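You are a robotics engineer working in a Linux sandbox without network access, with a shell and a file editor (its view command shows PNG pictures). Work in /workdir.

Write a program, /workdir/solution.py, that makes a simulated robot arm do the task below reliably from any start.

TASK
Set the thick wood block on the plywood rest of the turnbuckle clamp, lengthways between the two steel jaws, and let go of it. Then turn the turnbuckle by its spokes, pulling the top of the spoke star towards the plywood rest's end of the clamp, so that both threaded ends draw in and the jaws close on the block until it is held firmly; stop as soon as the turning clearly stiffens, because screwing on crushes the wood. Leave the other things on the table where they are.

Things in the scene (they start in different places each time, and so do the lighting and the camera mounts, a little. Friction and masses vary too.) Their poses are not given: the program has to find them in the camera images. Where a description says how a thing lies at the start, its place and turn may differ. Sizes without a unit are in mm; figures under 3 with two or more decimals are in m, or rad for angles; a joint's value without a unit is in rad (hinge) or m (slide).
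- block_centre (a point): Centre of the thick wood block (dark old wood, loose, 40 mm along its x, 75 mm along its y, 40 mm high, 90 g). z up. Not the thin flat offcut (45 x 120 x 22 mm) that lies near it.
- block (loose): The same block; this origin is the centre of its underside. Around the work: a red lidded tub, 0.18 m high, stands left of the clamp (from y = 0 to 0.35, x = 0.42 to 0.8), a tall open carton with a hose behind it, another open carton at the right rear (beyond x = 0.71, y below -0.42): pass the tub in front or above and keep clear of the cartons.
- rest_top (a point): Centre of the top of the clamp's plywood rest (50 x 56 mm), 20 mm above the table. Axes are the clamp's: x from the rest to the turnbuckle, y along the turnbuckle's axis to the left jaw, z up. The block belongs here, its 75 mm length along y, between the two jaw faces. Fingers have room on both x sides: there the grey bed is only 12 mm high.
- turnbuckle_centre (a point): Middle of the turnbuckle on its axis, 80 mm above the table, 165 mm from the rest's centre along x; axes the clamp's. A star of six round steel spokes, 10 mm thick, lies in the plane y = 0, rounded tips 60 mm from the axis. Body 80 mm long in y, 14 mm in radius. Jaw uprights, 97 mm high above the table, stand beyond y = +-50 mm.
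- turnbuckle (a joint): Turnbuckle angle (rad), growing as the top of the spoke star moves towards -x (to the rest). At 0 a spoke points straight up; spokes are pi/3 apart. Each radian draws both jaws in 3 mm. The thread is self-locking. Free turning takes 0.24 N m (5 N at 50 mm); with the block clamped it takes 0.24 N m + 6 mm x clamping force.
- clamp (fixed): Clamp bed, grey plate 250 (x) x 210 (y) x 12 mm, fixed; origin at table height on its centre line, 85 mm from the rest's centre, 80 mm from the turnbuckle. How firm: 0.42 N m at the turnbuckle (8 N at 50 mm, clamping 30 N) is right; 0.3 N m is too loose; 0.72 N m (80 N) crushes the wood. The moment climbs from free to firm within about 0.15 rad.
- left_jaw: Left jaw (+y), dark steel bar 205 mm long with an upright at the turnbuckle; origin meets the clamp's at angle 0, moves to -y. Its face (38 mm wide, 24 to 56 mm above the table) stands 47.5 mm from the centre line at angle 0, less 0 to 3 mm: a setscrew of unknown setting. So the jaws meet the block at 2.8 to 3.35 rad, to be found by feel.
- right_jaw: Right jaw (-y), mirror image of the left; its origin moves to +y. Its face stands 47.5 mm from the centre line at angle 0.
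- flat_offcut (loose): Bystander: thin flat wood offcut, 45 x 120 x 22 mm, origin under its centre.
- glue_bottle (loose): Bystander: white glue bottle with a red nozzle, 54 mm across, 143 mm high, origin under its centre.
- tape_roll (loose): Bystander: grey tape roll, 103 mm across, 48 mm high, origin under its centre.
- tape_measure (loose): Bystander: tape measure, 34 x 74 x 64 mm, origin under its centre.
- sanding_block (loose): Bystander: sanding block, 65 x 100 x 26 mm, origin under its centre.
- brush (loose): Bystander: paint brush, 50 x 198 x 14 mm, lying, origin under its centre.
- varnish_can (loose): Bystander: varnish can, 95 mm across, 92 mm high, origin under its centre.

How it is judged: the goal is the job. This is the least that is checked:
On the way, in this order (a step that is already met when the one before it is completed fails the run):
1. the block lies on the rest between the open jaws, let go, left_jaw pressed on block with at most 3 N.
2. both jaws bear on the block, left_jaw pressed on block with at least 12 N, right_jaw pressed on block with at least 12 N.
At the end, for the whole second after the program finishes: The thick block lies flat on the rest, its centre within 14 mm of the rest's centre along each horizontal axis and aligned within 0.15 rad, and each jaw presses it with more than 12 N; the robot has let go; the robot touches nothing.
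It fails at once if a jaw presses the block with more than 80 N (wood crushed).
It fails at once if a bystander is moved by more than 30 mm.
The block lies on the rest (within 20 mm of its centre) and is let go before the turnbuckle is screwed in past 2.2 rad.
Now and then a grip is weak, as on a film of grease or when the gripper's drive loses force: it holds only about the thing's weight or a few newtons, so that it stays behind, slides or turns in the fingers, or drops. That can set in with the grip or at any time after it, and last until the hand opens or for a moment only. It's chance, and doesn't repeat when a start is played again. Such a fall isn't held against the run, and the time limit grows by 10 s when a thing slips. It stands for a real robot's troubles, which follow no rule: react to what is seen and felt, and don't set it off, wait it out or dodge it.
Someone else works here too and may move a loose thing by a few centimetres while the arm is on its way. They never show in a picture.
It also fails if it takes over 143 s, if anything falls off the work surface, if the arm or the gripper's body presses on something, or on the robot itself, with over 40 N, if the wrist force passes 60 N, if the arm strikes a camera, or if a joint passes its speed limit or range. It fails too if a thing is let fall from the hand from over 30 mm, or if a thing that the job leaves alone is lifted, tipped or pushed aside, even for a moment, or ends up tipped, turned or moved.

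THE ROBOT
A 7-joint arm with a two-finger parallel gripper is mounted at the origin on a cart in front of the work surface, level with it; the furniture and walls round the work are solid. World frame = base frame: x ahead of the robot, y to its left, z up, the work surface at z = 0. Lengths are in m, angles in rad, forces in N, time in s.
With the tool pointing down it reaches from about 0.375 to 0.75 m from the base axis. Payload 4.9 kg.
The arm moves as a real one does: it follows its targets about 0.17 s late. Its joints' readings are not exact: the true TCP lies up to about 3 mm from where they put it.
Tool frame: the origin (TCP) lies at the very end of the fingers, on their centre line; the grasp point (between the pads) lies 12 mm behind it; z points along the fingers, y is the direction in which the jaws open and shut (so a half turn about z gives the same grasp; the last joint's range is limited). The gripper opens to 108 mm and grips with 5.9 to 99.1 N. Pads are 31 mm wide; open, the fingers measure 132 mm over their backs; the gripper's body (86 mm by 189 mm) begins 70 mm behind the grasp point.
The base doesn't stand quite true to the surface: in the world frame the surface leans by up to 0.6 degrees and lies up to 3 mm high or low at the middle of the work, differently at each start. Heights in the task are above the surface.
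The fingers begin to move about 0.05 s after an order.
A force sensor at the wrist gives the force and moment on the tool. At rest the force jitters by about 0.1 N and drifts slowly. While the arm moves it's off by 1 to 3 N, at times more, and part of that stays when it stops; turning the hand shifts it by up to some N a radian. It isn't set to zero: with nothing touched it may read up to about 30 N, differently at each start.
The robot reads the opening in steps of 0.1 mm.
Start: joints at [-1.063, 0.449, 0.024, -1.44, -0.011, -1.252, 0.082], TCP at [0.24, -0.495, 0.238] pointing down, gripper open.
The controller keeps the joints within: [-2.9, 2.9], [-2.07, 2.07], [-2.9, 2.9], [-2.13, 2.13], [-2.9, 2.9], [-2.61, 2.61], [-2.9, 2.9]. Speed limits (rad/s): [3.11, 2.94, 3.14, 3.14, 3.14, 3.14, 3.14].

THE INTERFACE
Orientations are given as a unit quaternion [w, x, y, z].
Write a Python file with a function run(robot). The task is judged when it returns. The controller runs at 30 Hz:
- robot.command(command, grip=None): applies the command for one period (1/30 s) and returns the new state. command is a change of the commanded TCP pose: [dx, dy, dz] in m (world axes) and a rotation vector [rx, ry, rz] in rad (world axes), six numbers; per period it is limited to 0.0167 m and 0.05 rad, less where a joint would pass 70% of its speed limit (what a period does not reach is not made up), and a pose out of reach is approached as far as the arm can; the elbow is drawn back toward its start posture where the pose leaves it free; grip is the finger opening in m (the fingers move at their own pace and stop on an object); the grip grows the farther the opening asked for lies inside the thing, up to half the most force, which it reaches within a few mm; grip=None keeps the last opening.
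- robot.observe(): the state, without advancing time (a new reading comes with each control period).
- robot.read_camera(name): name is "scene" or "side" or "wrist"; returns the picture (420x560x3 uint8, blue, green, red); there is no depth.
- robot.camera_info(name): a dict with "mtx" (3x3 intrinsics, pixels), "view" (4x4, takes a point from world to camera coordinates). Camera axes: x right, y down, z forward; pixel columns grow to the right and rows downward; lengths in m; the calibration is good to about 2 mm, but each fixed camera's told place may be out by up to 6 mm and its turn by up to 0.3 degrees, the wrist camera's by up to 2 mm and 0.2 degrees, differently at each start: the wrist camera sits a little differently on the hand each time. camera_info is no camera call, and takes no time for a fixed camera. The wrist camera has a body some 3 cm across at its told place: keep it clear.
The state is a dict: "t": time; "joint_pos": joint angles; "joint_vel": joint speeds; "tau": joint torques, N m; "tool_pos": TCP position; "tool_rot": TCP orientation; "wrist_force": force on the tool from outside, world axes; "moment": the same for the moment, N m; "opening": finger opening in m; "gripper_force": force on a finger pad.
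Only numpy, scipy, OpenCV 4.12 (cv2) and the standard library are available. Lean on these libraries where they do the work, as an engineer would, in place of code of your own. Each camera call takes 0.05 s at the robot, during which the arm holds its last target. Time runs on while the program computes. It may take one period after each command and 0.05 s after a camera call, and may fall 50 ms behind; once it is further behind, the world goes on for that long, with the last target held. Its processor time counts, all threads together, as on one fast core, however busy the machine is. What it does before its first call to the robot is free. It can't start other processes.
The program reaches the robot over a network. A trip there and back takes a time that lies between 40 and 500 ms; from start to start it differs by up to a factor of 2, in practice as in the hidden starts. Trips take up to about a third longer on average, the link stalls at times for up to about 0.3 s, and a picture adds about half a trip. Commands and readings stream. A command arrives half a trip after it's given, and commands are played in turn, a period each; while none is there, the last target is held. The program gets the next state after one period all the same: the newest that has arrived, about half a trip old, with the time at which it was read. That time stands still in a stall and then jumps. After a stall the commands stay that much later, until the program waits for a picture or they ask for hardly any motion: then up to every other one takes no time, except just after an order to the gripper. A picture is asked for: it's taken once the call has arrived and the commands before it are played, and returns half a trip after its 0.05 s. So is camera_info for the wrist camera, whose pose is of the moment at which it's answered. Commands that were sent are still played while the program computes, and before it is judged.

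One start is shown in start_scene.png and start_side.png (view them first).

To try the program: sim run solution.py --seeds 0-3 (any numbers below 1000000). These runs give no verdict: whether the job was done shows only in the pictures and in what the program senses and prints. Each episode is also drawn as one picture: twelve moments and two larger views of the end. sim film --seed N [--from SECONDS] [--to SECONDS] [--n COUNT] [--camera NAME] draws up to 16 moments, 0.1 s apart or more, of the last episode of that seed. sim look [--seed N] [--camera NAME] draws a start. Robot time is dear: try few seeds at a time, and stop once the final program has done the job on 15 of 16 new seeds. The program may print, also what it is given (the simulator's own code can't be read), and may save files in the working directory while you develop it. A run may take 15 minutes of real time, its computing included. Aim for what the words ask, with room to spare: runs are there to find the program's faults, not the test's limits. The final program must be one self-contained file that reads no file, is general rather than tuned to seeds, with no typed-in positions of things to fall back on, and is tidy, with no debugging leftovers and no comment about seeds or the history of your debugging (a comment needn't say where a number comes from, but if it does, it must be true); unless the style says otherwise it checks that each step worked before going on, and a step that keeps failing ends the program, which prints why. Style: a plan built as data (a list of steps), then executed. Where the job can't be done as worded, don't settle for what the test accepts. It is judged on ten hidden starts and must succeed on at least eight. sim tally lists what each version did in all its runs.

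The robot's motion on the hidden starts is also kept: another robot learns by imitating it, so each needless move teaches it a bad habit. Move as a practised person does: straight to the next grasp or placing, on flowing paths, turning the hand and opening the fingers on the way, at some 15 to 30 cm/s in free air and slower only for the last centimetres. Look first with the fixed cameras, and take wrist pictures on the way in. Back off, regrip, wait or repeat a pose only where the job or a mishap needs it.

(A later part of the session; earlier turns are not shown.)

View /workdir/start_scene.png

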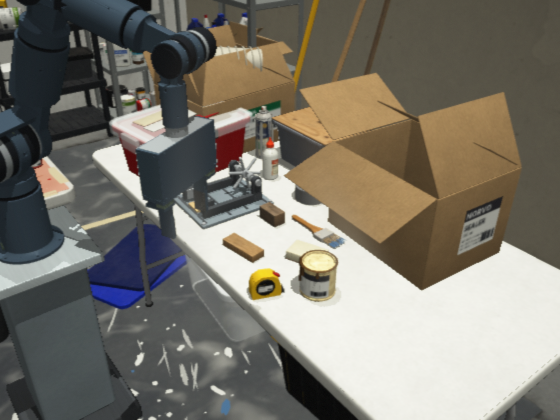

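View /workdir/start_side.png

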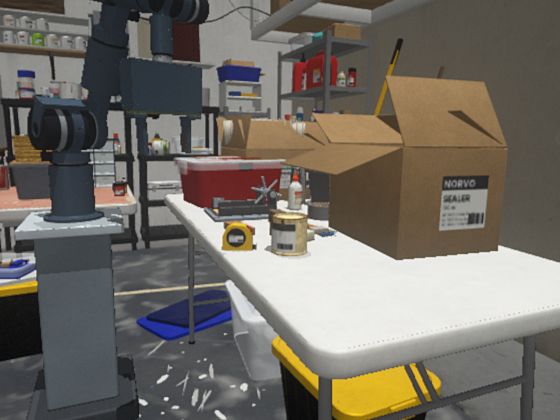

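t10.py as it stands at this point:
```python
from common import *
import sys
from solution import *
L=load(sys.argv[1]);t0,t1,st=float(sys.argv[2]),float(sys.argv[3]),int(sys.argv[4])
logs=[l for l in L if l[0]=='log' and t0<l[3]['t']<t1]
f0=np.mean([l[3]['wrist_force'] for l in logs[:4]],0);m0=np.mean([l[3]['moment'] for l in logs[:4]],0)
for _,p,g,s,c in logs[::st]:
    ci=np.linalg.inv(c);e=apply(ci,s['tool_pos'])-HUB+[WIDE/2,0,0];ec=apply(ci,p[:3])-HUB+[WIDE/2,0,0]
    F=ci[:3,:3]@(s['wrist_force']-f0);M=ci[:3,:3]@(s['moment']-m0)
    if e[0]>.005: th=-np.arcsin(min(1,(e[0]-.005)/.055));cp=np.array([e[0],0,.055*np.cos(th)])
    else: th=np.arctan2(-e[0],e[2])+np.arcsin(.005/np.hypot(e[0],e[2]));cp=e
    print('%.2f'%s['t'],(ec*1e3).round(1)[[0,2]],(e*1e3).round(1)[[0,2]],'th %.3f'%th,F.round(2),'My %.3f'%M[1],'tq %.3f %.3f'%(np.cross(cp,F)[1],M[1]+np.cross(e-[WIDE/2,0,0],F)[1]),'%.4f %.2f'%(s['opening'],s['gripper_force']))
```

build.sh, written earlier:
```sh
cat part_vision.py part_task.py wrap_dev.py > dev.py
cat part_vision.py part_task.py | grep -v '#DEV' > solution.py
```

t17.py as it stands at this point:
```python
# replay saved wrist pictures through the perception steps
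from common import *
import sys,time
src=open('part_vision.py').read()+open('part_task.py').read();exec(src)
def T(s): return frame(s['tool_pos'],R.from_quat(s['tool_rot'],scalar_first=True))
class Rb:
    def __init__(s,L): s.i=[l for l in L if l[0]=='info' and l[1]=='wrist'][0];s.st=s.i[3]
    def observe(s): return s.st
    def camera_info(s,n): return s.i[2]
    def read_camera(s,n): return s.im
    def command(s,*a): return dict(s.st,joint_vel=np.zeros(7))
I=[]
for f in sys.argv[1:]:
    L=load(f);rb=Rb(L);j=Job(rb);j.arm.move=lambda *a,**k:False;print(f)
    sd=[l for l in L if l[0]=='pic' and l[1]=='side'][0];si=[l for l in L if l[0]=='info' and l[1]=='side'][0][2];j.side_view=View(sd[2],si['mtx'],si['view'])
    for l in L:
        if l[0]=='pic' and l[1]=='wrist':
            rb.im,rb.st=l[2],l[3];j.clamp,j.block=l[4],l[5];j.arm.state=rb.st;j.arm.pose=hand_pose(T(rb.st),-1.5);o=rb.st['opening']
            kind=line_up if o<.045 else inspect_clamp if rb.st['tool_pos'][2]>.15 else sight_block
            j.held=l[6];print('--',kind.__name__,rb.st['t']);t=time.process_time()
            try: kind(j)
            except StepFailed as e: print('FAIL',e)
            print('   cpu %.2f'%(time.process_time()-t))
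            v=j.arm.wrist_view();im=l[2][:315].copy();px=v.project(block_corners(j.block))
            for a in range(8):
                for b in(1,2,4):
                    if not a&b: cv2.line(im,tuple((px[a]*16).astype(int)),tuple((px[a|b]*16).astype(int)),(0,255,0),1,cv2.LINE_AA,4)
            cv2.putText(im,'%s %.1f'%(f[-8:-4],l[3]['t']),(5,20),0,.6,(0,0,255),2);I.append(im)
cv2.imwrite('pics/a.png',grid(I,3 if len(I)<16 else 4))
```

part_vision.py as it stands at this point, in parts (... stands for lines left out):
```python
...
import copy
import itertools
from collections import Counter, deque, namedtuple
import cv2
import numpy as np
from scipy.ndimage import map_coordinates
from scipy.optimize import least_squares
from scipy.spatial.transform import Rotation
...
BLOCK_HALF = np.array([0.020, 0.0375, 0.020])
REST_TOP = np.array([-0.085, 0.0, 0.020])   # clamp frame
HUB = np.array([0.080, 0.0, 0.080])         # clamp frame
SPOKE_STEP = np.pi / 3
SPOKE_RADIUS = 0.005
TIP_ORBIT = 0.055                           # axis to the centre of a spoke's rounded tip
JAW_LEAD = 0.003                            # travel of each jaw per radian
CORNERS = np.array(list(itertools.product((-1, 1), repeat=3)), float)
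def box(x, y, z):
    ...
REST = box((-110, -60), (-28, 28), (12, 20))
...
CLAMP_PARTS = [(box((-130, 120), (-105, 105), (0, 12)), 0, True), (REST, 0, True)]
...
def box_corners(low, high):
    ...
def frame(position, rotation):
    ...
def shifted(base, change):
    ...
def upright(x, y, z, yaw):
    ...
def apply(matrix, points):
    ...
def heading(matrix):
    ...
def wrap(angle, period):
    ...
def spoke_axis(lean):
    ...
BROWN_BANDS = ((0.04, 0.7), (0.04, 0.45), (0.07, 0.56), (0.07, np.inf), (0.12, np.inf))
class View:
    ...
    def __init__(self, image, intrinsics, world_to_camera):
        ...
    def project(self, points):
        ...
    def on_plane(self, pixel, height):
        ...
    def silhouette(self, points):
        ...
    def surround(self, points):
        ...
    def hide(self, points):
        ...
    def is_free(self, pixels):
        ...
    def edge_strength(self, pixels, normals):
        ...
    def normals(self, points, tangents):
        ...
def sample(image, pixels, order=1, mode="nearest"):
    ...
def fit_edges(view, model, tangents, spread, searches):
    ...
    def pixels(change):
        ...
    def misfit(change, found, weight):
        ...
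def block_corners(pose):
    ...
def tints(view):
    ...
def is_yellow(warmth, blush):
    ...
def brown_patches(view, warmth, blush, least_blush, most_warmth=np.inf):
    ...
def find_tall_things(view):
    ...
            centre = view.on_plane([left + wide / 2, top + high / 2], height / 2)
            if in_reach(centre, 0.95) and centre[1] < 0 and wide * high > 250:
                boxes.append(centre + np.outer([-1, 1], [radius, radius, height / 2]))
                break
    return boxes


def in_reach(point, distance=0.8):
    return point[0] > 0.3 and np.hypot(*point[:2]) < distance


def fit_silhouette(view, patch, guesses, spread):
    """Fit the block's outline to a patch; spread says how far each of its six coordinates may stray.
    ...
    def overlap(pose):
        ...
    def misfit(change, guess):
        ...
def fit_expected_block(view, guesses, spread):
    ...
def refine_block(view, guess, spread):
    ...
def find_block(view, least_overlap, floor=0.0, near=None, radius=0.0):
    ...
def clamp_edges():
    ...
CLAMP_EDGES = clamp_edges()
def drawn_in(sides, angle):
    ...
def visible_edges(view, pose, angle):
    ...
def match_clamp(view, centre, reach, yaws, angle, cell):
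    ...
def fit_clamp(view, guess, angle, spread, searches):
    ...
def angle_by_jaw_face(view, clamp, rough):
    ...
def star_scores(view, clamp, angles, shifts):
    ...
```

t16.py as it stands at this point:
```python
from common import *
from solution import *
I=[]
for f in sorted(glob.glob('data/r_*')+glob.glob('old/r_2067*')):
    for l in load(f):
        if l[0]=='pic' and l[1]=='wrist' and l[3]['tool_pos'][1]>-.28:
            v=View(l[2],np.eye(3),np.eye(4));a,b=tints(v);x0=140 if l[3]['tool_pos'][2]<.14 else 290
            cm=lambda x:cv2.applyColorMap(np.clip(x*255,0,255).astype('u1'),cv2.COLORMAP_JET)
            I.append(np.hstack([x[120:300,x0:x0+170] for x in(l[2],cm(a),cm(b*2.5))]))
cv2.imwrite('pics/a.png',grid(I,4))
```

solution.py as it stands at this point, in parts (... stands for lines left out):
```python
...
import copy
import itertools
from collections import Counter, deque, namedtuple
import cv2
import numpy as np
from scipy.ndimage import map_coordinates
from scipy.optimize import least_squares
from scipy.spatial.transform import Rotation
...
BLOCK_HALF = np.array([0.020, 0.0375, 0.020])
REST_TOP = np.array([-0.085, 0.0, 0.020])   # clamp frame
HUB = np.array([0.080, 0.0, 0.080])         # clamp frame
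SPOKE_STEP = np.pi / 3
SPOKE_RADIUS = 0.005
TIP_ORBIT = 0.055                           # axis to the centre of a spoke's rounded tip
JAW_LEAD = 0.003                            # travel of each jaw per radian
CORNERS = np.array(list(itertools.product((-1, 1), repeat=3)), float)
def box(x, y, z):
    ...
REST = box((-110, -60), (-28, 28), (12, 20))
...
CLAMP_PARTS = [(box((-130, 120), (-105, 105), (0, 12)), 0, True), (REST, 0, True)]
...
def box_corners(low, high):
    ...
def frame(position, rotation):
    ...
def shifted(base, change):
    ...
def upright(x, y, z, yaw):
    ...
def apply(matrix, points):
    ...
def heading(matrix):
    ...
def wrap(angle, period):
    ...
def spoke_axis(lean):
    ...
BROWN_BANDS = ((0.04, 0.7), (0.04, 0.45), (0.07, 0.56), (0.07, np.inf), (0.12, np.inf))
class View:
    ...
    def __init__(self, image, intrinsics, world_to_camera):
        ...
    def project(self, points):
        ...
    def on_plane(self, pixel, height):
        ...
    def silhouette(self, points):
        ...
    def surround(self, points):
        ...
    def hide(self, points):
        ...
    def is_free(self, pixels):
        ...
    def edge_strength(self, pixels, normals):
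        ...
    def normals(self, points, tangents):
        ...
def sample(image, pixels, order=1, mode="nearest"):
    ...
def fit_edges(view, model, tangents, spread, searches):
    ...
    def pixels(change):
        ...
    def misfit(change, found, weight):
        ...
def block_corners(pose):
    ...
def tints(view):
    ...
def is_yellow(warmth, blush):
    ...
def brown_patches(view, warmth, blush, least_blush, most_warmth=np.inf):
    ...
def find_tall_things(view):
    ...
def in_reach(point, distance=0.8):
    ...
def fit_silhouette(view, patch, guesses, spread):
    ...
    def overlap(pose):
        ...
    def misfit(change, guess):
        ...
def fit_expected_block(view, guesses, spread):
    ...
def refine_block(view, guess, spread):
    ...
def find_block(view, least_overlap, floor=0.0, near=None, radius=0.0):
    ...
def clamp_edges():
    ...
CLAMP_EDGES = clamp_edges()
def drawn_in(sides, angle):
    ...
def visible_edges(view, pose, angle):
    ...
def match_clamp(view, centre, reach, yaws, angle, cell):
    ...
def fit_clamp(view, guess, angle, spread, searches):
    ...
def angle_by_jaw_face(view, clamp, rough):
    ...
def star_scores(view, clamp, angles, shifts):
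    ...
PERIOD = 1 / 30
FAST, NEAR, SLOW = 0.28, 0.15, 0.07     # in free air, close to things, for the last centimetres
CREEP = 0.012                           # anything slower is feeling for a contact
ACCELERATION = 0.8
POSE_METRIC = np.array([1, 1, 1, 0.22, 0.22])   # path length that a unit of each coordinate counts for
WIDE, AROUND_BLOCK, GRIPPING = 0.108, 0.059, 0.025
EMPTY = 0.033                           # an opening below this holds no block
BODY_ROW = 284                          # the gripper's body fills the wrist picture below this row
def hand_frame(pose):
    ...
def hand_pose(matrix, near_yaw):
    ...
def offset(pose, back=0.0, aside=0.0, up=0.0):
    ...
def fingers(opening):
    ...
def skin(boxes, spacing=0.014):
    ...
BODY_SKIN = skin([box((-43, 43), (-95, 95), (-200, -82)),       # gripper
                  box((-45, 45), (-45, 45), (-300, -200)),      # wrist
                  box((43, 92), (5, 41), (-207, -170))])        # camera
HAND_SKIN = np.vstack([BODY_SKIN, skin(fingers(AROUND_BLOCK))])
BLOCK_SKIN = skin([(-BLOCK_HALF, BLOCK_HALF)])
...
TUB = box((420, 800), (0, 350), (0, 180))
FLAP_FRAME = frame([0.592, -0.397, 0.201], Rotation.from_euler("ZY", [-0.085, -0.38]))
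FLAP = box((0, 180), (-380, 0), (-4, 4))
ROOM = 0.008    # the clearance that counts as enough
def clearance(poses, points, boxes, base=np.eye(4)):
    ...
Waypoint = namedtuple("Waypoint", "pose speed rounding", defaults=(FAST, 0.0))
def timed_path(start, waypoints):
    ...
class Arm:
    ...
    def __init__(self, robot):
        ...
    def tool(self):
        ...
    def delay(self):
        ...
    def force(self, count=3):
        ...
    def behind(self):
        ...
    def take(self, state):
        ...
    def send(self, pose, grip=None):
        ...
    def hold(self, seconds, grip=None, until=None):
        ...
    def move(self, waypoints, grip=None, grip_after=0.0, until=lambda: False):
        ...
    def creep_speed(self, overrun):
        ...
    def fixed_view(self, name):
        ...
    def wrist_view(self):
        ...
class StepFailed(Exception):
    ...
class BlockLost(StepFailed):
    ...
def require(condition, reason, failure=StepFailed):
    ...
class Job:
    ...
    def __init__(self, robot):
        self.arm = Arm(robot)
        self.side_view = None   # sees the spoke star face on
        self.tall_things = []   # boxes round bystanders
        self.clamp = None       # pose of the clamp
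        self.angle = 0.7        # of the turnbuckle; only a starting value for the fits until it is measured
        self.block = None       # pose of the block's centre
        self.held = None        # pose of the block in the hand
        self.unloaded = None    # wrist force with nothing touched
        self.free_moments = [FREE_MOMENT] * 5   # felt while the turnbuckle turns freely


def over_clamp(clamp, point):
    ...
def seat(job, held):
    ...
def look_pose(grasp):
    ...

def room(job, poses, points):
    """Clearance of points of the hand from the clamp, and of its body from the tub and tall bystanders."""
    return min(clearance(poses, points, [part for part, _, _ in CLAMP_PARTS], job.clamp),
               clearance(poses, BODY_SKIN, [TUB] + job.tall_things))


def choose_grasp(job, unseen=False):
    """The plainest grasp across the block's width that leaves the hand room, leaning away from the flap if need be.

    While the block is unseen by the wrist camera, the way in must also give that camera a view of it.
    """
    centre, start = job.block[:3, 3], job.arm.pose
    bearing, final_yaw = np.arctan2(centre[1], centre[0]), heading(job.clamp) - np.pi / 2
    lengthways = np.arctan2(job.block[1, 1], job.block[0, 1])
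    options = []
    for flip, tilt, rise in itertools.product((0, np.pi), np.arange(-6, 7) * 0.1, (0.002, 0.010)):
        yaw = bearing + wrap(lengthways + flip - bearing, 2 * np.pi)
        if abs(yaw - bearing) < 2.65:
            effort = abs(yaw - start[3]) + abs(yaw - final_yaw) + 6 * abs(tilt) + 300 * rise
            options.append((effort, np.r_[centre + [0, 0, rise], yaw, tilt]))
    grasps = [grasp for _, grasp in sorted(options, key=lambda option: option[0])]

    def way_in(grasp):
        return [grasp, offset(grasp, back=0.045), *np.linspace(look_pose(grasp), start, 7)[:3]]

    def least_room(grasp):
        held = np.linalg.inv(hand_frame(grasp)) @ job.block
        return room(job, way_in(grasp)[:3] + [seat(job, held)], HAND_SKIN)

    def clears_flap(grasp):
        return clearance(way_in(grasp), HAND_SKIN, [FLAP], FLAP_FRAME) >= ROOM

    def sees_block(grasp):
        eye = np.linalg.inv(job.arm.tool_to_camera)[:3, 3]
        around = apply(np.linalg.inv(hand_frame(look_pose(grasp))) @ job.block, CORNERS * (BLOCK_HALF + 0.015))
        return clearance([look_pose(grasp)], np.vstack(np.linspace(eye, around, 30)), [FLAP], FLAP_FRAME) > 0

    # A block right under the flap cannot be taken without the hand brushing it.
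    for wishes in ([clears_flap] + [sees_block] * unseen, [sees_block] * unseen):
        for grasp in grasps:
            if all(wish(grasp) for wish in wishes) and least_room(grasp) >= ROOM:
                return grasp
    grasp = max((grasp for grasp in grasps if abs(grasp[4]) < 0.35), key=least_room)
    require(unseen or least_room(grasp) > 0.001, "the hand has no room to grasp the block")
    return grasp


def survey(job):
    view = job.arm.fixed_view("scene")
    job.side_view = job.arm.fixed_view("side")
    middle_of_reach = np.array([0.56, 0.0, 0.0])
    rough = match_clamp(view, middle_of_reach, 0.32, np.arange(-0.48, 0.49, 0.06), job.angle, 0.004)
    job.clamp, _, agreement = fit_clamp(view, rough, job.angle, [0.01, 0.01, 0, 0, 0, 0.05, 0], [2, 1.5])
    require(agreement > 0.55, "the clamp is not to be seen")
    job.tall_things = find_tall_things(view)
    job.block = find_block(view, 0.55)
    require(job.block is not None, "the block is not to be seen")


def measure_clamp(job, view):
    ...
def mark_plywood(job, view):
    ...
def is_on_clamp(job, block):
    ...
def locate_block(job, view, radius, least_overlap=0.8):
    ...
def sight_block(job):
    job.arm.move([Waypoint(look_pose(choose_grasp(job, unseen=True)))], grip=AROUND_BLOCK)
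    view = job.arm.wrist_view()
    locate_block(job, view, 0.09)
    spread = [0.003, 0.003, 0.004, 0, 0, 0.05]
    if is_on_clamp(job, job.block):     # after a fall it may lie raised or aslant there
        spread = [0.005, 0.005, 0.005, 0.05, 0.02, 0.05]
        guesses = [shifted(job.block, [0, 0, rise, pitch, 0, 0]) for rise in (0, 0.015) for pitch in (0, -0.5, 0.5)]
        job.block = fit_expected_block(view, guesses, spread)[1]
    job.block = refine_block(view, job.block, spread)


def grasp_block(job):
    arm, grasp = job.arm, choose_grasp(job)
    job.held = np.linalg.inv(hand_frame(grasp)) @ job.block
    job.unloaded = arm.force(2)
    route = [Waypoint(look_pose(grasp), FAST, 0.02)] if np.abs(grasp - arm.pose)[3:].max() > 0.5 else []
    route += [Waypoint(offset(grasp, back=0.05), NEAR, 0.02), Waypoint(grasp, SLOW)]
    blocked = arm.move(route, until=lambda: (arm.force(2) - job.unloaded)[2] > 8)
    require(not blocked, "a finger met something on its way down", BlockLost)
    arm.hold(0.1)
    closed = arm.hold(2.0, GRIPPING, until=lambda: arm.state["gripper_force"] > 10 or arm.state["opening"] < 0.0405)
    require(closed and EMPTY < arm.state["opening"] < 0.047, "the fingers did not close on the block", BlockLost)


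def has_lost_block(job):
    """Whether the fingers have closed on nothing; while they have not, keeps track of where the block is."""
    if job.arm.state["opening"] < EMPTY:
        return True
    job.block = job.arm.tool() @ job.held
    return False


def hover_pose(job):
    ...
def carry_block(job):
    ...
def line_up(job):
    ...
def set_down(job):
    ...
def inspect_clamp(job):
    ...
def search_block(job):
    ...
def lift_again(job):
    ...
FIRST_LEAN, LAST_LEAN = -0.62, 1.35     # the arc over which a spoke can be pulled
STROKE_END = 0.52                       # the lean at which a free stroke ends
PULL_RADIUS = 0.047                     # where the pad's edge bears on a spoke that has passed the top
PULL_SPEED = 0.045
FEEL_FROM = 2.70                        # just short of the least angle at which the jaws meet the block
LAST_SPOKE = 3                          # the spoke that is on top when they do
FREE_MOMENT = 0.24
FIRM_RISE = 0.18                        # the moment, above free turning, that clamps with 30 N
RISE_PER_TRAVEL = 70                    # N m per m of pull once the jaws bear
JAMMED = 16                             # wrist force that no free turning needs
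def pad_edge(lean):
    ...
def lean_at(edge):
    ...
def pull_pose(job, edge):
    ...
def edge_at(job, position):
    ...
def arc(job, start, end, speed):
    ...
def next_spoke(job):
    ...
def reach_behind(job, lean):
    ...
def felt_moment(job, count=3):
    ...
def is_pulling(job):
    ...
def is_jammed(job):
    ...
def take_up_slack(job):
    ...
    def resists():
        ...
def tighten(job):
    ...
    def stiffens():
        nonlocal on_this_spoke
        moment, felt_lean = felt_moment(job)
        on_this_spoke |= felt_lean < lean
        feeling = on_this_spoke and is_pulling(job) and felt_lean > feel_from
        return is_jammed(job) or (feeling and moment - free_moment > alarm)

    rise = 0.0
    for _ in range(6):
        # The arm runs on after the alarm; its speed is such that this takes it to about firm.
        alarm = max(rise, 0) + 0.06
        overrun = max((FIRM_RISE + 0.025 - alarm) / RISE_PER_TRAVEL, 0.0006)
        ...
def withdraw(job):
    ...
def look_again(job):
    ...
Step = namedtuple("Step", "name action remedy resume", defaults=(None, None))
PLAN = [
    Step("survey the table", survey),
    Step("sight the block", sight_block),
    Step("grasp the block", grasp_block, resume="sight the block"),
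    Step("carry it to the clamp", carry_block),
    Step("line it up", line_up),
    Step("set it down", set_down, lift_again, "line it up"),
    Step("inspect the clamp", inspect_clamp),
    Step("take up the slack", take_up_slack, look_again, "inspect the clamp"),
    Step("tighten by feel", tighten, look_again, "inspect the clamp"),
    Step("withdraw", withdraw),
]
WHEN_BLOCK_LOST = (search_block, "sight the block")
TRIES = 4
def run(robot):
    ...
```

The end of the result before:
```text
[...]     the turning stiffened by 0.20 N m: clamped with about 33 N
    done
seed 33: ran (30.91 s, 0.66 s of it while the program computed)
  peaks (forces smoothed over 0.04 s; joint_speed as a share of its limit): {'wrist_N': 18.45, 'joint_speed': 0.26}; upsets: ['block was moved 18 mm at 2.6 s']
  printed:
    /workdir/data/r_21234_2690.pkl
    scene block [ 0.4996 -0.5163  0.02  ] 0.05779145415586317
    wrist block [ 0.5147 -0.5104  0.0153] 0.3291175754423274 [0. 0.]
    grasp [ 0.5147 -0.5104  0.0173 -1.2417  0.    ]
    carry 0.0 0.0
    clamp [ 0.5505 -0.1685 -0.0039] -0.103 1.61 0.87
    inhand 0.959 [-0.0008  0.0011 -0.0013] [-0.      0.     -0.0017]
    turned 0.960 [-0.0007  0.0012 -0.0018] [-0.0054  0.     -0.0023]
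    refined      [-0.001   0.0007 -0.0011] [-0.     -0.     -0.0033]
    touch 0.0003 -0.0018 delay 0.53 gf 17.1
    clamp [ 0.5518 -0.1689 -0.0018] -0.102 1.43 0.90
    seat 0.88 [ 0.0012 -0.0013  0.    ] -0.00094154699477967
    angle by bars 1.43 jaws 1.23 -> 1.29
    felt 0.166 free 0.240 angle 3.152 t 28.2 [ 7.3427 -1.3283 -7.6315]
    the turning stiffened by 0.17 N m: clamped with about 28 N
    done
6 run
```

```bash
cd /workdir; python3 t17.py data/r_21152_2653.pkl data/r_21152_2652.pkl data/r_21152_2654.pkl >/dev/null; python3 t10.py data/r_21152_2653.pkl 5 11 3; python3 t10.py data/r_21152_2648.pkl 11.5 14.5 2
```

View /workdir/pics/a.png

```text
5.56 [-146.3   32. ] [-146.6   32.7] th 1.385 [-0.07  0.08 -0.09] My -0.015 tq -0.016 -0.036 0.0590 0.00
5.84 [-146.3   32. ] [-146.4   32.4] th 1.386 [-0.05  0.05 -0.04] My 0.005 tq -0.008 -0.004 0.0590 0.00
5.92 [-146.5   30.5] [-146.4   32.4] th 1.386 [-0.01  0.12  0.1 ] My 0.003 tq 0.015 0.024 0.0590 0.00
6.02 [-147.1   24.7] [-146.3   32.4] th 1.386 [-0.06 -0.12  0.  ] My 0.011 tq -0.001 0.010 0.0590 0.00
6.12 [-148.    15.7] [-146.3   32.4] th 1.386 [-0.07 -0.22  0.02] My 0.013 tq 0.000 0.014 0.0590 0.00
6.26 [-149.     6.3] [-146.3   32.4] th 1.386 [-0.07 -0.37  0.06] My 0.015 tq 0.007 0.025 0.0590 0.00
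6.36 [-149.9   -2.9] [-146.3   32.4] th 1.386 [-0.11 -0.25  0.08] My 0.009 tq 0.008 0.021 0.0590 0.00
6.45 [-150.6  -12.7] [-146.3   32.1] th 1.388 [-0.21 -0.14  0.29] My 0.014 tq 0.035 0.065 0.0590 0.00
6.53 [-151.   -24.2] [-146.    30.7] th 1.397 [0.55 0.1  1.07] My 0.022 tq 0.173 0.252 0.0590 0.00
6.64 [-151.1  -34.6] [-146.    25.2] th 1.434 [1.04 0.39 0.75] My 0.003 tq 0.136 0.180 0.0590 0.00
6.75 [-151.1  -41.9] [-147.3   16.7] th 1.492 [-0.14  0.64  1.06] My 0.012 tq 0.153 0.222 0.0590 0.00
6.85 [-151.1  -48.9] [-148.2    8. ] th 1.550 [-0.29  0.   -0.74] My 0.029 tq -0.112 -0.123 0.0590 0.00
6.94 [-151.1  -55.9] [-149.1   -0.4] th 1.607 [0.15 0.45 1.32] My 0.029 tq 0.196 0.296 0.0590 0.00
7.06 [-151.1  -62.1] [-149.9  -11.8] th 1.683 [0.18 0.77 1.47] My 0.012 tq 0.218 0.310 0.0590 0.00
7.14 [-151.1  -64.2] [-150.7  -19.7] th 1.734 [ 0.22 -0.45 -0.22] My 0.033 tq -0.038 -0.016 0.0590 0.00
7.21 [-151.1  -64.3] [-150.5  -24.3] th 1.764 [0.32 0.2  0.45] My 0.014 tq 0.060 0.098 0.0590 0.00
7.34 [-151.1  -64.3] [-150.8  -34.5] th 1.828 [ 0.31 -0.08 -0.51] My 0.025 tq -0.088 -0.091 0.0590 0.00
7.45 [-151.1  -64.3] [-151.3  -42.7] th 1.878 [ 0.13 -0.37  0.55] My 0.022 tq 0.077 0.129 0.0590 0.00
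7.55 [-151.1  -64.3] [-151.1  -49.9] th 1.921 [ 0.62 -0.51  1.19] My 0.033 tq 0.148 0.246 0.0590 0.00
7.65 [-151.1  -64.3] [-151.1  -56.7] th 1.961 [-0.15 -0.06  0.59] My 0.015 tq 0.097 0.144 0.0590 0.00
7.76 [-151.1  -64.3] [-150.9  -60.1] th 1.981 [-4.32  9.51 45.05] My 1.709 tq 7.058 11.199 0.0589 22.60
7.83 [-151.1  -64.3] [-150.5  -60.1] th 1.981 [-3.01  7.4  40.78] My 1.178 tq 6.317 9.697 0.0589 20.37
7.90 [-151.1  -64.3] [-149.7  -60.1] th 1.984 [-2.26 -1.43 33.59] My 1.070 tq 5.166 8.050 0.0569 16.52
8.05 [-151.1  -64.3] [-150.7  -60.4] th 1.983 [-3.9   0.89 42.12] My 0.897 tq 6.585 9.757 0.0399 64.59
8.15 [-151.1  -63.9] [-150.3  -60.4] th 1.984 [-3.68 -1.38 35.46] My 0.961 tq 5.551 8.427 0.0399 58.45
8.24 [-151.1  -59.7] [-150.2  -60.4] th 1.984 [-3.6  -1.28 35.15] My 0.929 tq 5.498 8.326 0.0399 58.35
8.34 [-151.1  -48.2] [-150.2  -60.5] th 1.984 [-0.23 -0.07 26.2 ] My 0.349 tq 3.948 5.712 0.0404 12.09
8.46 [-151.1  -33.4] [-149.3  -60.4] th 1.986 [-0.84 -0.14 34.4 ] My 0.734 tq 5.186 7.778 0.0521 16.67
8.54 [-151.1  -18.4] [-149.1  -60.2] th 1.986 [-0.41  3.17 38.56] My 0.611 tq 5.775 8.468 0.0578 19.21
8.64 [-151.1   -3.4] [-149.   -60.2] th 1.986 [-0.97  2.65 37.58] My 0.829 tq 5.657 8.516 0.0588 18.71
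8.69 [-151.1   11.6] [-149.   -60.2] th 1.986 [-0.91  2.64 37.24] My 0.815 tq 5.601 8.428 0.0589 18.59
8.86 [-151.1   24. ] [-149.4  -59.9] th 1.983 [ 2.22 -2.82  9.18] My -0.113 tq 1.238 1.621 0.0590 4.47
8.95 [-151.1   29.4] [-152.3  -57.3] th 1.961 [-0.71  1.11 -1.9 ] My 0.079 tq -0.248 -0.271 0.0590 0.00
9.05 [-151.1   30. ] [-152.3  -46.1] th 1.896 [-0.61  0.38 -1.2 ] My 0.021 tq -0.155 -0.200 0.0590 0.00
9.09 [-151.1   30. ] [-151.8  -39.6] th 1.858 [-0.12  0.51  0.29] My 0.015 tq 0.048 0.078 0.0590 0.00
10.19 [-151.1   30. ] [-151.1   30.4] th 1.405 [-0.13  0.16  0.14] My 0.015 tq 0.018 0.040 0.0590 0.00
10.29 [-151.4   30. ] [-151.1   30.4] th 1.405 [-0.07  0.19  0.15] My 0.028 tq 0.020 0.056 0.0590 0.00
10.41 [-155.6   30.5] [-151.1   30.4] th 1.405 [0.03 0.19 0.12] My 0.012 tq 0.020 0.039 0.0590 0.00
10.47 [-164.7   31.4] [-151.1   30.4] th 1.405 [0.02 0.21 0.16] My 0.016 tq 0.025 0.050 0.0590 0.00
10.60 [-169.9   31.9] [-151.1   30.4] th 1.405 [-0.    0.21  0.16] My 0.027 tq 0.024 0.059 0.0590 0.00
10.70 [-170.5   32. ] [-151.1   30.5] th 1.404 [0.   0.08 0.15] My 0.017 tq 0.022 0.047 0.0590 0.00
10.82 [-170.5   32. ] [-151.2   30.4] th 1.405 [0.03 0.2  0.19] My 0.025 tq 0.029 0.064 0.0590 0.00
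11.53 [-110.8  -32.5] [-110.5  -11.3] th 1.718 [ 0.05 -0.07 -0.04] My -0.012 tq -0.005 -0.019 0.0400 16.71
11.61 [-110.8  -34.6] [-110.4  -13.2] th 1.735 [-0.06  0.17  0.34] My -0.002 tq 0.038 0.054 0.0400 16.72
11.67 [-110.8  -35.7] [-110.6  -15.3] th 1.753 [ 0.19  0.14 -0.37] My 0.011 tq -0.044 -0.052 0.0400 16.72
11.73 [-110.8  -36.1] [-110.8  -17.8] th 1.775 [-0.24  0.25  0.43] My 0.007 tq 0.052 0.083 0.0400 16.72
11.80 [-110.8  -36.4] [-110.8  -20.3] th 1.797 [-0.54 -0.34  0.35] My 0.011 tq 0.050 0.080 0.0400 16.72
11.88 [-110.8  -36.6] [-110.8  -23.4] th 1.823 [-0.52  0.19  0.28] My -0.003 tq 0.043 0.055 0.0400 16.72
11.94 [-110.8  -36.8] [-110.8  -25.5] th 1.841 [-0.05  0.19 -0.53] My 0.007 tq -0.058 -0.079 0.0400 16.72
11.99 [-110.8  -37.1] [-110.8  -27.3] th 1.856 [-0.12  0.49 -0.1 ] My -0.000 tq -0.007 -0.013 0.0400 16.72
12.06 [-110.8  -37.3] [-110.8  -29.6] th 1.876 [ 0.09 -0.19 -0.74] My 0.005 tq -0.084 -0.120 0.0400 16.72
12.13 [-110.8  -37.6] [-110.8  -32.2] th 1.897 [-0.88  0.51 -0.23] My 0.004 tq 0.003 -0.006 0.0400 16.72
12.21 [-110.8  -37.8] [-110.9  -34.3] th 1.914 [-0.41  0.48 -0.32] My -0.002 tq -0.022 -0.042 0.0400 16.72
12.28 [-110.8  -38. ] [-111.   -35.5] th 1.923 [-0.11  0.25  0.09] My -0.004 tq 0.014 0.014 0.0400 16.72
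12.35 [-110.8  -38.3] [-111.2  -36.2] th 1.928 [-0.22  0.51  0.34] My 0.007 tq 0.046 0.072 0.0400 16.72
12.42 [-110.8  -38.5] [-111.4  -36.5] th 1.930 [-0.37 -0.11  0.08] My 0.020 tq 0.022 0.046 0.0400 16.72
12.44 [-110.8  -38.8] [-111.4  -36.6] th 1.931 [-0.4   0.13  0.13] My 0.003 tq 0.029 0.039 0.0400 16.72
12.54 [-110.8  -39. ] [-111.1  -36.8] th 1.933 [-0.26  0.18 -0.02] My 0.008 tq 0.007 0.014 0.0400 16.72
12.61 [-110.8  -39.2] [-111.  -37.] th 1.935 [-0.38  0.04 -0.  ] My -0.002 tq 0.013 0.011 0.0400 16.72
12.68 [-110.8  -39.5] [-110.9  -37.3] th 1.938 [-0.46  0.12  0.16] My -0.011 tq 0.034 0.032 0.0400 16.72
12.73 [-110.8  -39.7] [-110.9  -37.5] th 1.940 [-0.1   0.09 -0.03] My 0.007 tq 0.001 0.007 0.0400 16.72
12.78 [-110.8  -40. ] [-110.9  -37.7] th 1.941 [-0.13  0.2  -0.06] My 0.008 tq -0.002 0.003 0.0400 16.72
12.84 [-110.8  -40.2] [-110.8  -37.9] th 1.943 [-0.19  0.08  0.09] My 0.007 tq 0.017 0.028 0.0400 16.72
12.94 [-110.8  -40.4] [-110.8  -38.3] th 1.946 [-0.16  0.4  -0.23] My 0.016 tq -0.019 -0.015 0.0400 16.72
12.96 [-110.8  -40.7] [-110.8  -38.3] th 1.946 [-0.13  0.21 -0.23] My 0.003 tq -0.021 -0.030 0.0400 16.72
13.03 [-110.8  -40.9] [-110.8  -38.6] th 1.949 [-0.06  0.27 -0.42] My 0.004 tq -0.045 -0.064 0.0400 16.72
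13.10 [-110.8  -41.2] [-110.8  -38.8] th 1.951 [-0.25  0.36 -0.39] My 0.005 tq -0.034 -0.050 0.0400 16.72
13.20 [-110.8  -41.4] [-110.8  -39.2] th 1.953 [-0.31  0.45 -0.62] My 0.002 tq -0.056 -0.088 0.0400 16.72
13.27 [-110.8  -41.6] [-110.8  -39.4] th 1.955 [-0.12  0.33 -0.56] My 0.005 tq -0.057 -0.082 0.0400 16.72
13.35 [-110.8  -41.9] [-110.8  -39.7] th 1.958 [-0.21  0.16 -0.47] My 0.001 tq -0.044 -0.068 0.0400 16.72
13.38 [-110.8  -42.1] [-110.8  -39.8] th 1.958 [-0.33  0.2  -0.34] My 0.003 tq -0.025 -0.041 0.0400 16.72
13.43 [-110.8  -42.4] [-110.8  -40. ] th 1.960 [-0.24  0.12 -0.29] My 0.002 tq -0.023 -0.037 0.0400 16.72
13.52 [-110.8  -42.6] [-110.8  -40.3] th 1.962 [-0.36 -0.    3.97] My 0.129 tq 0.454 0.797 0.0400 16.87
13.57 [-110.8  -42.8] [-110.8  -40.3] th 1.962 [-1.24  1.11  7.75] My 0.351 tq 0.909 1.679 0.0400 16.92
13.63 [-110.8  -42.8] [-110.8  -40.4] th 1.963 [-1.4   1.49 10.69] My 0.442 tq 1.240 2.260 0.0400 16.99
13.70 [-110.8  -42.8] [-110.8  -40.4] th 1.963 [-2.12  2.4  14.95] My 0.642 tq 1.742 3.192 0.0400 17.10
13.80 [-110.8  -42.8] [-110.8  -40.4] th 1.963 [-2.75  3.75 21.02] My 0.917 tq 2.439 4.491 0.0400 17.30
13.88 [-110.8  -42.8] [-110.7  -40.4] th 1.963 [-3.66  4.74 25.47] My 1.123 tq 2.969 5.467 0.0400 17.45
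13.94 [-110.8  -42.8] [-110.7  -40.5] th 1.964 [-4.34  5.61 29.24] My 1.254 tq 3.413 6.246 0.0400 17.52
13.99 [-110.8  -42.8] [-110.7  -40.5] th 1.964 [-4.37  6.15 32.23] My 1.252 tq 3.746 6.738 0.0400 17.53
14.06 [-110.8  -42.8] [-110.7  -40.6] th 1.964 [-4.35  6.16 33.27] My 1.225 tq 3.861 6.882 0.0400 17.37
14.09 [-110.8  -42.8] [-110.7  -40.6] th 1.965 [-4.9   6.97 36.16] My 1.348 tq 4.203 7.504 0.0400 17.53
14.20 [-110.8  -42.8] [-109.9  -42. ] th 1.978 [-0.46 -0.01  0.48] My -0.000 tq 0.072 0.097 0.0481 0.00
14.26 [-110.8  -42.8] [-110.3  -42.6] th 1.982 [-0.23  0.24  0.46] My 0.010 tq 0.061 0.096 0.0549 0.00
14.32 [-110.8  -42.5] [-110.6  -42.9] th 1.983 [-0.15  0.27  0.75] My 0.006 tq 0.089 0.136 0.0580 0.00
14.35 [-110.8  -40.4] [-110.7  -43. ] th 1.983 [-0.34  0.26  0.74] My 0.011 tq 0.097 0.148 0.0584 0.00
14.47 [-110.8  -35.1] [-110.8  -42.9] th 1.983 [-0.02  0.31  0.64] My 0.002 tq 0.072 0.109 0.0589 0.00
```

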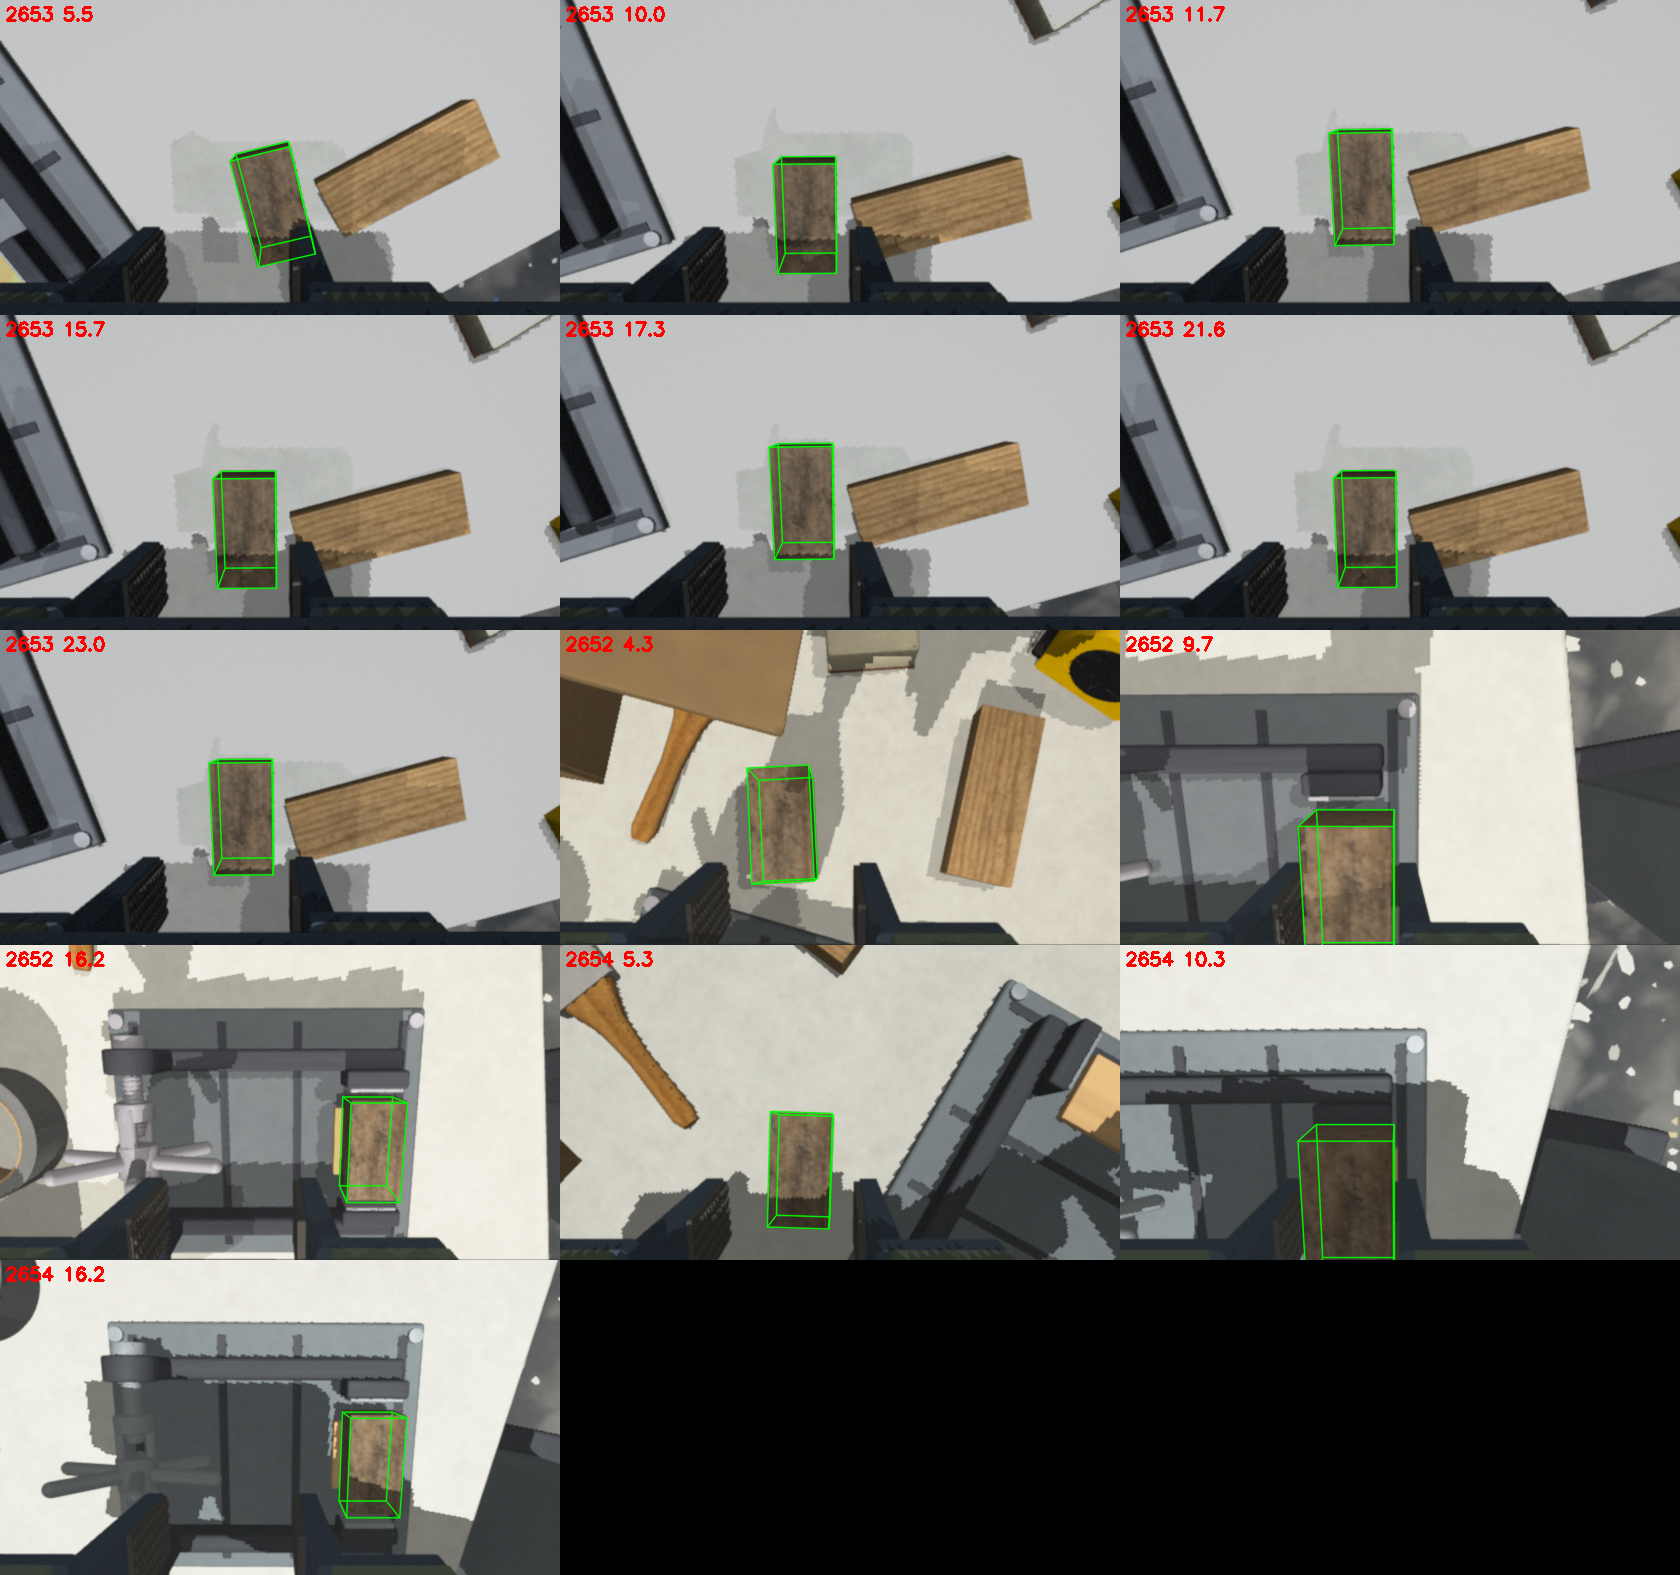

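```bash
cd /workdir; python3 - <<'E'
s=open('part_vision.py').read()
s=s.replace('''def in_reach''','''def find_clutter(view, block):
    """Points on top of whatever coloured thing lies close beside the block, in the way of a finger."""
    warmth, blush = tints(view)
    steps = np.arange(-0.06, 0.061, 0.003)
    ground = apply(block, [[x, y, -0.008] for x in steps for y in steps if abs(x) > BLOCK_HALF[0]])
    pixels = view.project(ground)
    beside = sample(view.free & ~view.surround(block_corners(block)), pixels, order=0, mode="constant") > 0
    warmth, blush = sample(warmth, pixels), sample(blush, pixels)
    low = beside & ((warmth > 0.3) | (warmth - 2 * blush > 0.08))      # wood, or the pale sanding block
    tall = beside & is_yellow(warmth, blush)
    return np.vstack([ground[low] + [0, 0, 0.014], ground[tall] + [0, 0, 0.033], ground[tall] + [0, 0, 0.052]])


def in_reach''')
open('part_vision.py','w').write(s)
s=open('part_task.py').read()
a=s.index('def choose_grasp');b=s.index('def survey')
s=s[:a]+'''def grasp_options(job):
    """Grasps across the block's width, the plainest first."""
    start, (centre, lengthways) = job.arm.pose, (job.block[:3, 3], job.block[:3, 1])
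    bearing, final_yaw = np.arctan2(centre[1], centre[0]), heading(job.clamp) - np.pi / 2
    options = []
    for flip, tilt, rise, slide in itertools.product((0, np.pi), np.arange(-6, 7) * 0.1, (0.005, 0.0125),
                                                     (0, -0.02, 0.02)):
        yaw = bearing + wrap(np.arctan2(lengthways[1], lengthways[0]) + flip - bearing, 2 * np.pi)
        if abs(yaw - bearing) < 2.65 and not (slide and tilt):      # the last joint's range
            effort = (abs(yaw - start[3]) + abs(yaw - final_yaw) + 6 * abs(tilt) + 2 * abs(tilt - start[4])
                      + 400 * rise + 300 * abs(slide))
            options.append((effort, np.r_[centre + [0, 0, rise] + slide * lengthways, yaw, tilt]))
    return [grasp for _, grasp in sorted(options, key=lambda option: option[0])]


def choose_grasp(job):
    """The plainest grasp that leaves the hand room, leaning away from the flap if need be, or None."""
    def way_in(grasp):
        return [grasp, offset(grasp, back=0.045), *np.linspace(look_pose(grasp), job.arm.pose, 7)[:3]]

    def fingers_fit(grasp):
        x, y, z = apply(np.linalg.inv(hand_frame(grasp)), job.clutter).T
        return np.sum((abs(x) < 0.018) & (abs(y) < AROUND_BLOCK / 2 + 0.016) & (z < 0.002)) < 3

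    def clears_flap(grasp):
        return clearance(way_in(grasp), HAND_SKIN, [FLAP], FLAP_FRAME) >= ROOM

    def sees_block(grasp):
        eye = np.linalg.inv(job.arm.tool_to_camera)[:3, 3]
        around = apply(np.linalg.inv(hand_frame(look_pose(grasp))) @ job.block, CORNERS * (BLOCK_HALF + 0.015))
        return clearance([look_pose(grasp)], np.vstack(np.linspace(eye, around, 30)), [FLAP], FLAP_FRAME) > 0

    def least_room(grasp):
        held = np.linalg.inv(hand_frame(grasp)) @ job.block
        return room(job, way_in(grasp)[:3] + [seat(job, held)], HAND_SKIN)

    # The wishes are given up one by one: a block right under the flap cannot be taken clear of it.
    grasps = list(filter(fingers_fit, grasp_options(job)))
    for wishes, margin in (((sees_block, clears_flap), ROOM), ((sees_block,), ROOM), ((), ROOM), ((), 0.002)):
        for grasp in grasps:
            if all(wish(grasp) for wish in wishes) and least_room(grasp) >= margin:
                return grasp
    return None


'''+s[b:]
s=s.replace('''    job.arm.move([Waypoint(look_pose(choose_grasp(job, unseen=True)))], grip=AROUND_BLOCK)
''','''    job.clutter = np.empty((0, 3))
    grasp = choose_grasp(job)
    job.arm.move([Waypoint(look_pose(grasp_options(job)[0] if grasp is None else grasp))], grip=AROUND_BLOCK)
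''')
s=s.replace('''    print('wrist block',job.block[:3,3],heading(job.block),job.block[2,:2])''','''    if not is_on_clamp(job, job.block):
        job.clutter = find_clutter(view, job.block)
    print('wrist block',job.block[:3,3],heading(job.block),job.block[2,:2],len(job.clutter))''')
s=s.replace("        self.clamp = None  ","        self.clutter = None     # points on things close beside the block\n        self.clamp = None  ")
a=s.index('def grasp_block');b=s.index('def has_lost_block')
s=s[:a]+'''def grasp_block(job):
    arm, grasp = job.arm, choose_grasp(job)
    require(grasp is not None, "the hand has no room to grasp the block")
    print('grasp',grasp)  #DEV
    job.held = np.linalg.inv(hand_frame(grasp)) @ job.block
    job.unloaded = arm.force(2)
    route = [Waypoint(look_pose(grasp), FAST, 0.02)] if np.abs(grasp - arm.pose)[3:].max() > 0.5 else []
    route += [Waypoint(offset(grasp, back=0.045), NEAR, 0.02), Waypoint(grasp, SLOW)]
    blocked = arm.move(route, until=lambda: (arm.force(2) - job.unloaded)[2] > 8)
    require(not blocked, "a finger met something on its way down", BlockLost)
    arm.hold(0.1)
    arm.hold(1.5, GRIPPING, until=lambda: arm.state["opening"] < 0.0408)
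    require(EMPTY < arm.state["opening"] < 0.047, "the fingers did not close on the block", BlockLost)


'''+s[b:]
s=s.replace("FIRM_RISE + 0.025","FIRM_RISE + 0.035")
open('part_task.py','w').write(s)
E
sh build.sh
cat > t21.py <<'E'
exec(open('t17.py').read().split('I=[]')[0])
import io,contextlib
I=[]
for f in sorted(glob.glob('data/r_*')+glob.glob('old/r_208*')+glob.glob('old/r_209*')+glob.glob('old/r_2067*')):
    L=load(f);rb=Rb(L);j=Job(rb);j.arm.move=lambda *a,**k:False
    l=[l for l in L if l[0]=='pic' and l[1]=='wrist'][0]
    rb.im,rb.st=l[2],l[3];j.clamp,j.block=l[4],l[5];j.arm.state=rb.st;j.arm.pose=hand_pose(T(rb.st),-1.5)
    try:
        with contextlib.redirect_stdout(io.StringIO()): sight_block(j)
    except StepFailed: continue
    t=time.process_time();g=choose_grasp(j);print(f[-8:-4],len(j.clutter),None if g is None else np.r_[g[:3]-j.block[:3,3],g[3:]],'%.2f'%(time.process_time()-t))
    v=j.arm.wrist_view();a,b=tints(v);im=l[2].copy();m=(a>.3)|(a-2*b>.08);im[m]=im[m]//2+np.uint8([0,0,120]);I.append(cv2.resize(im[:300],None,fx=.7,fy=.7))
cv2.imwrite('pics/a.png',grid(I,5))
E
python3 t21.py
```

View /workdir/pics/a.png

```text
2648 1 [ 0.      0.      0.005  -2.6594  0.    ] 0.01
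2652 0 [0.     0.     0.005  1.7377 0.    ] 0.06
2653 138 [ 0.      0.      0.0125 -0.2948  0.    ] 0.01
2654 0 [ 0.      0.      0.005  -2.4702  0.    ] 0.01
2682 0 [ 0.      0.      0.005  -0.1269  0.2   ] 0.01
2690 0 [ 0.      0.      0.005  -1.2415  0.    ] 0.03
2239 1 [ 0.      0.      0.005  -1.8647  0.    ] 0.06
2242 5 [ 0.      0.      0.005  -0.3758  0.2   ] 0.01
2240 0 [0.    0.    0.005 0.041 0.   ] 0.01
2241 2 [ 0.      0.      0.005  -1.8432  0.    ] 0.01
2375 1 [ 0.      0.      0.005  -1.8646  0.    ] 0.06
2379 1 [ 0.     0.     0.005 -2.659  0.   ] 0.01
2376 0 [ 0.      0.      0.005  -0.3475  0.    ] 0.01
2380 0 [ 0.      0.      0.005  -0.2683  0.5   ] 0.03
2409 16 [ 0.      0.      0.005  -0.0134  0.2   ] 0.01
```

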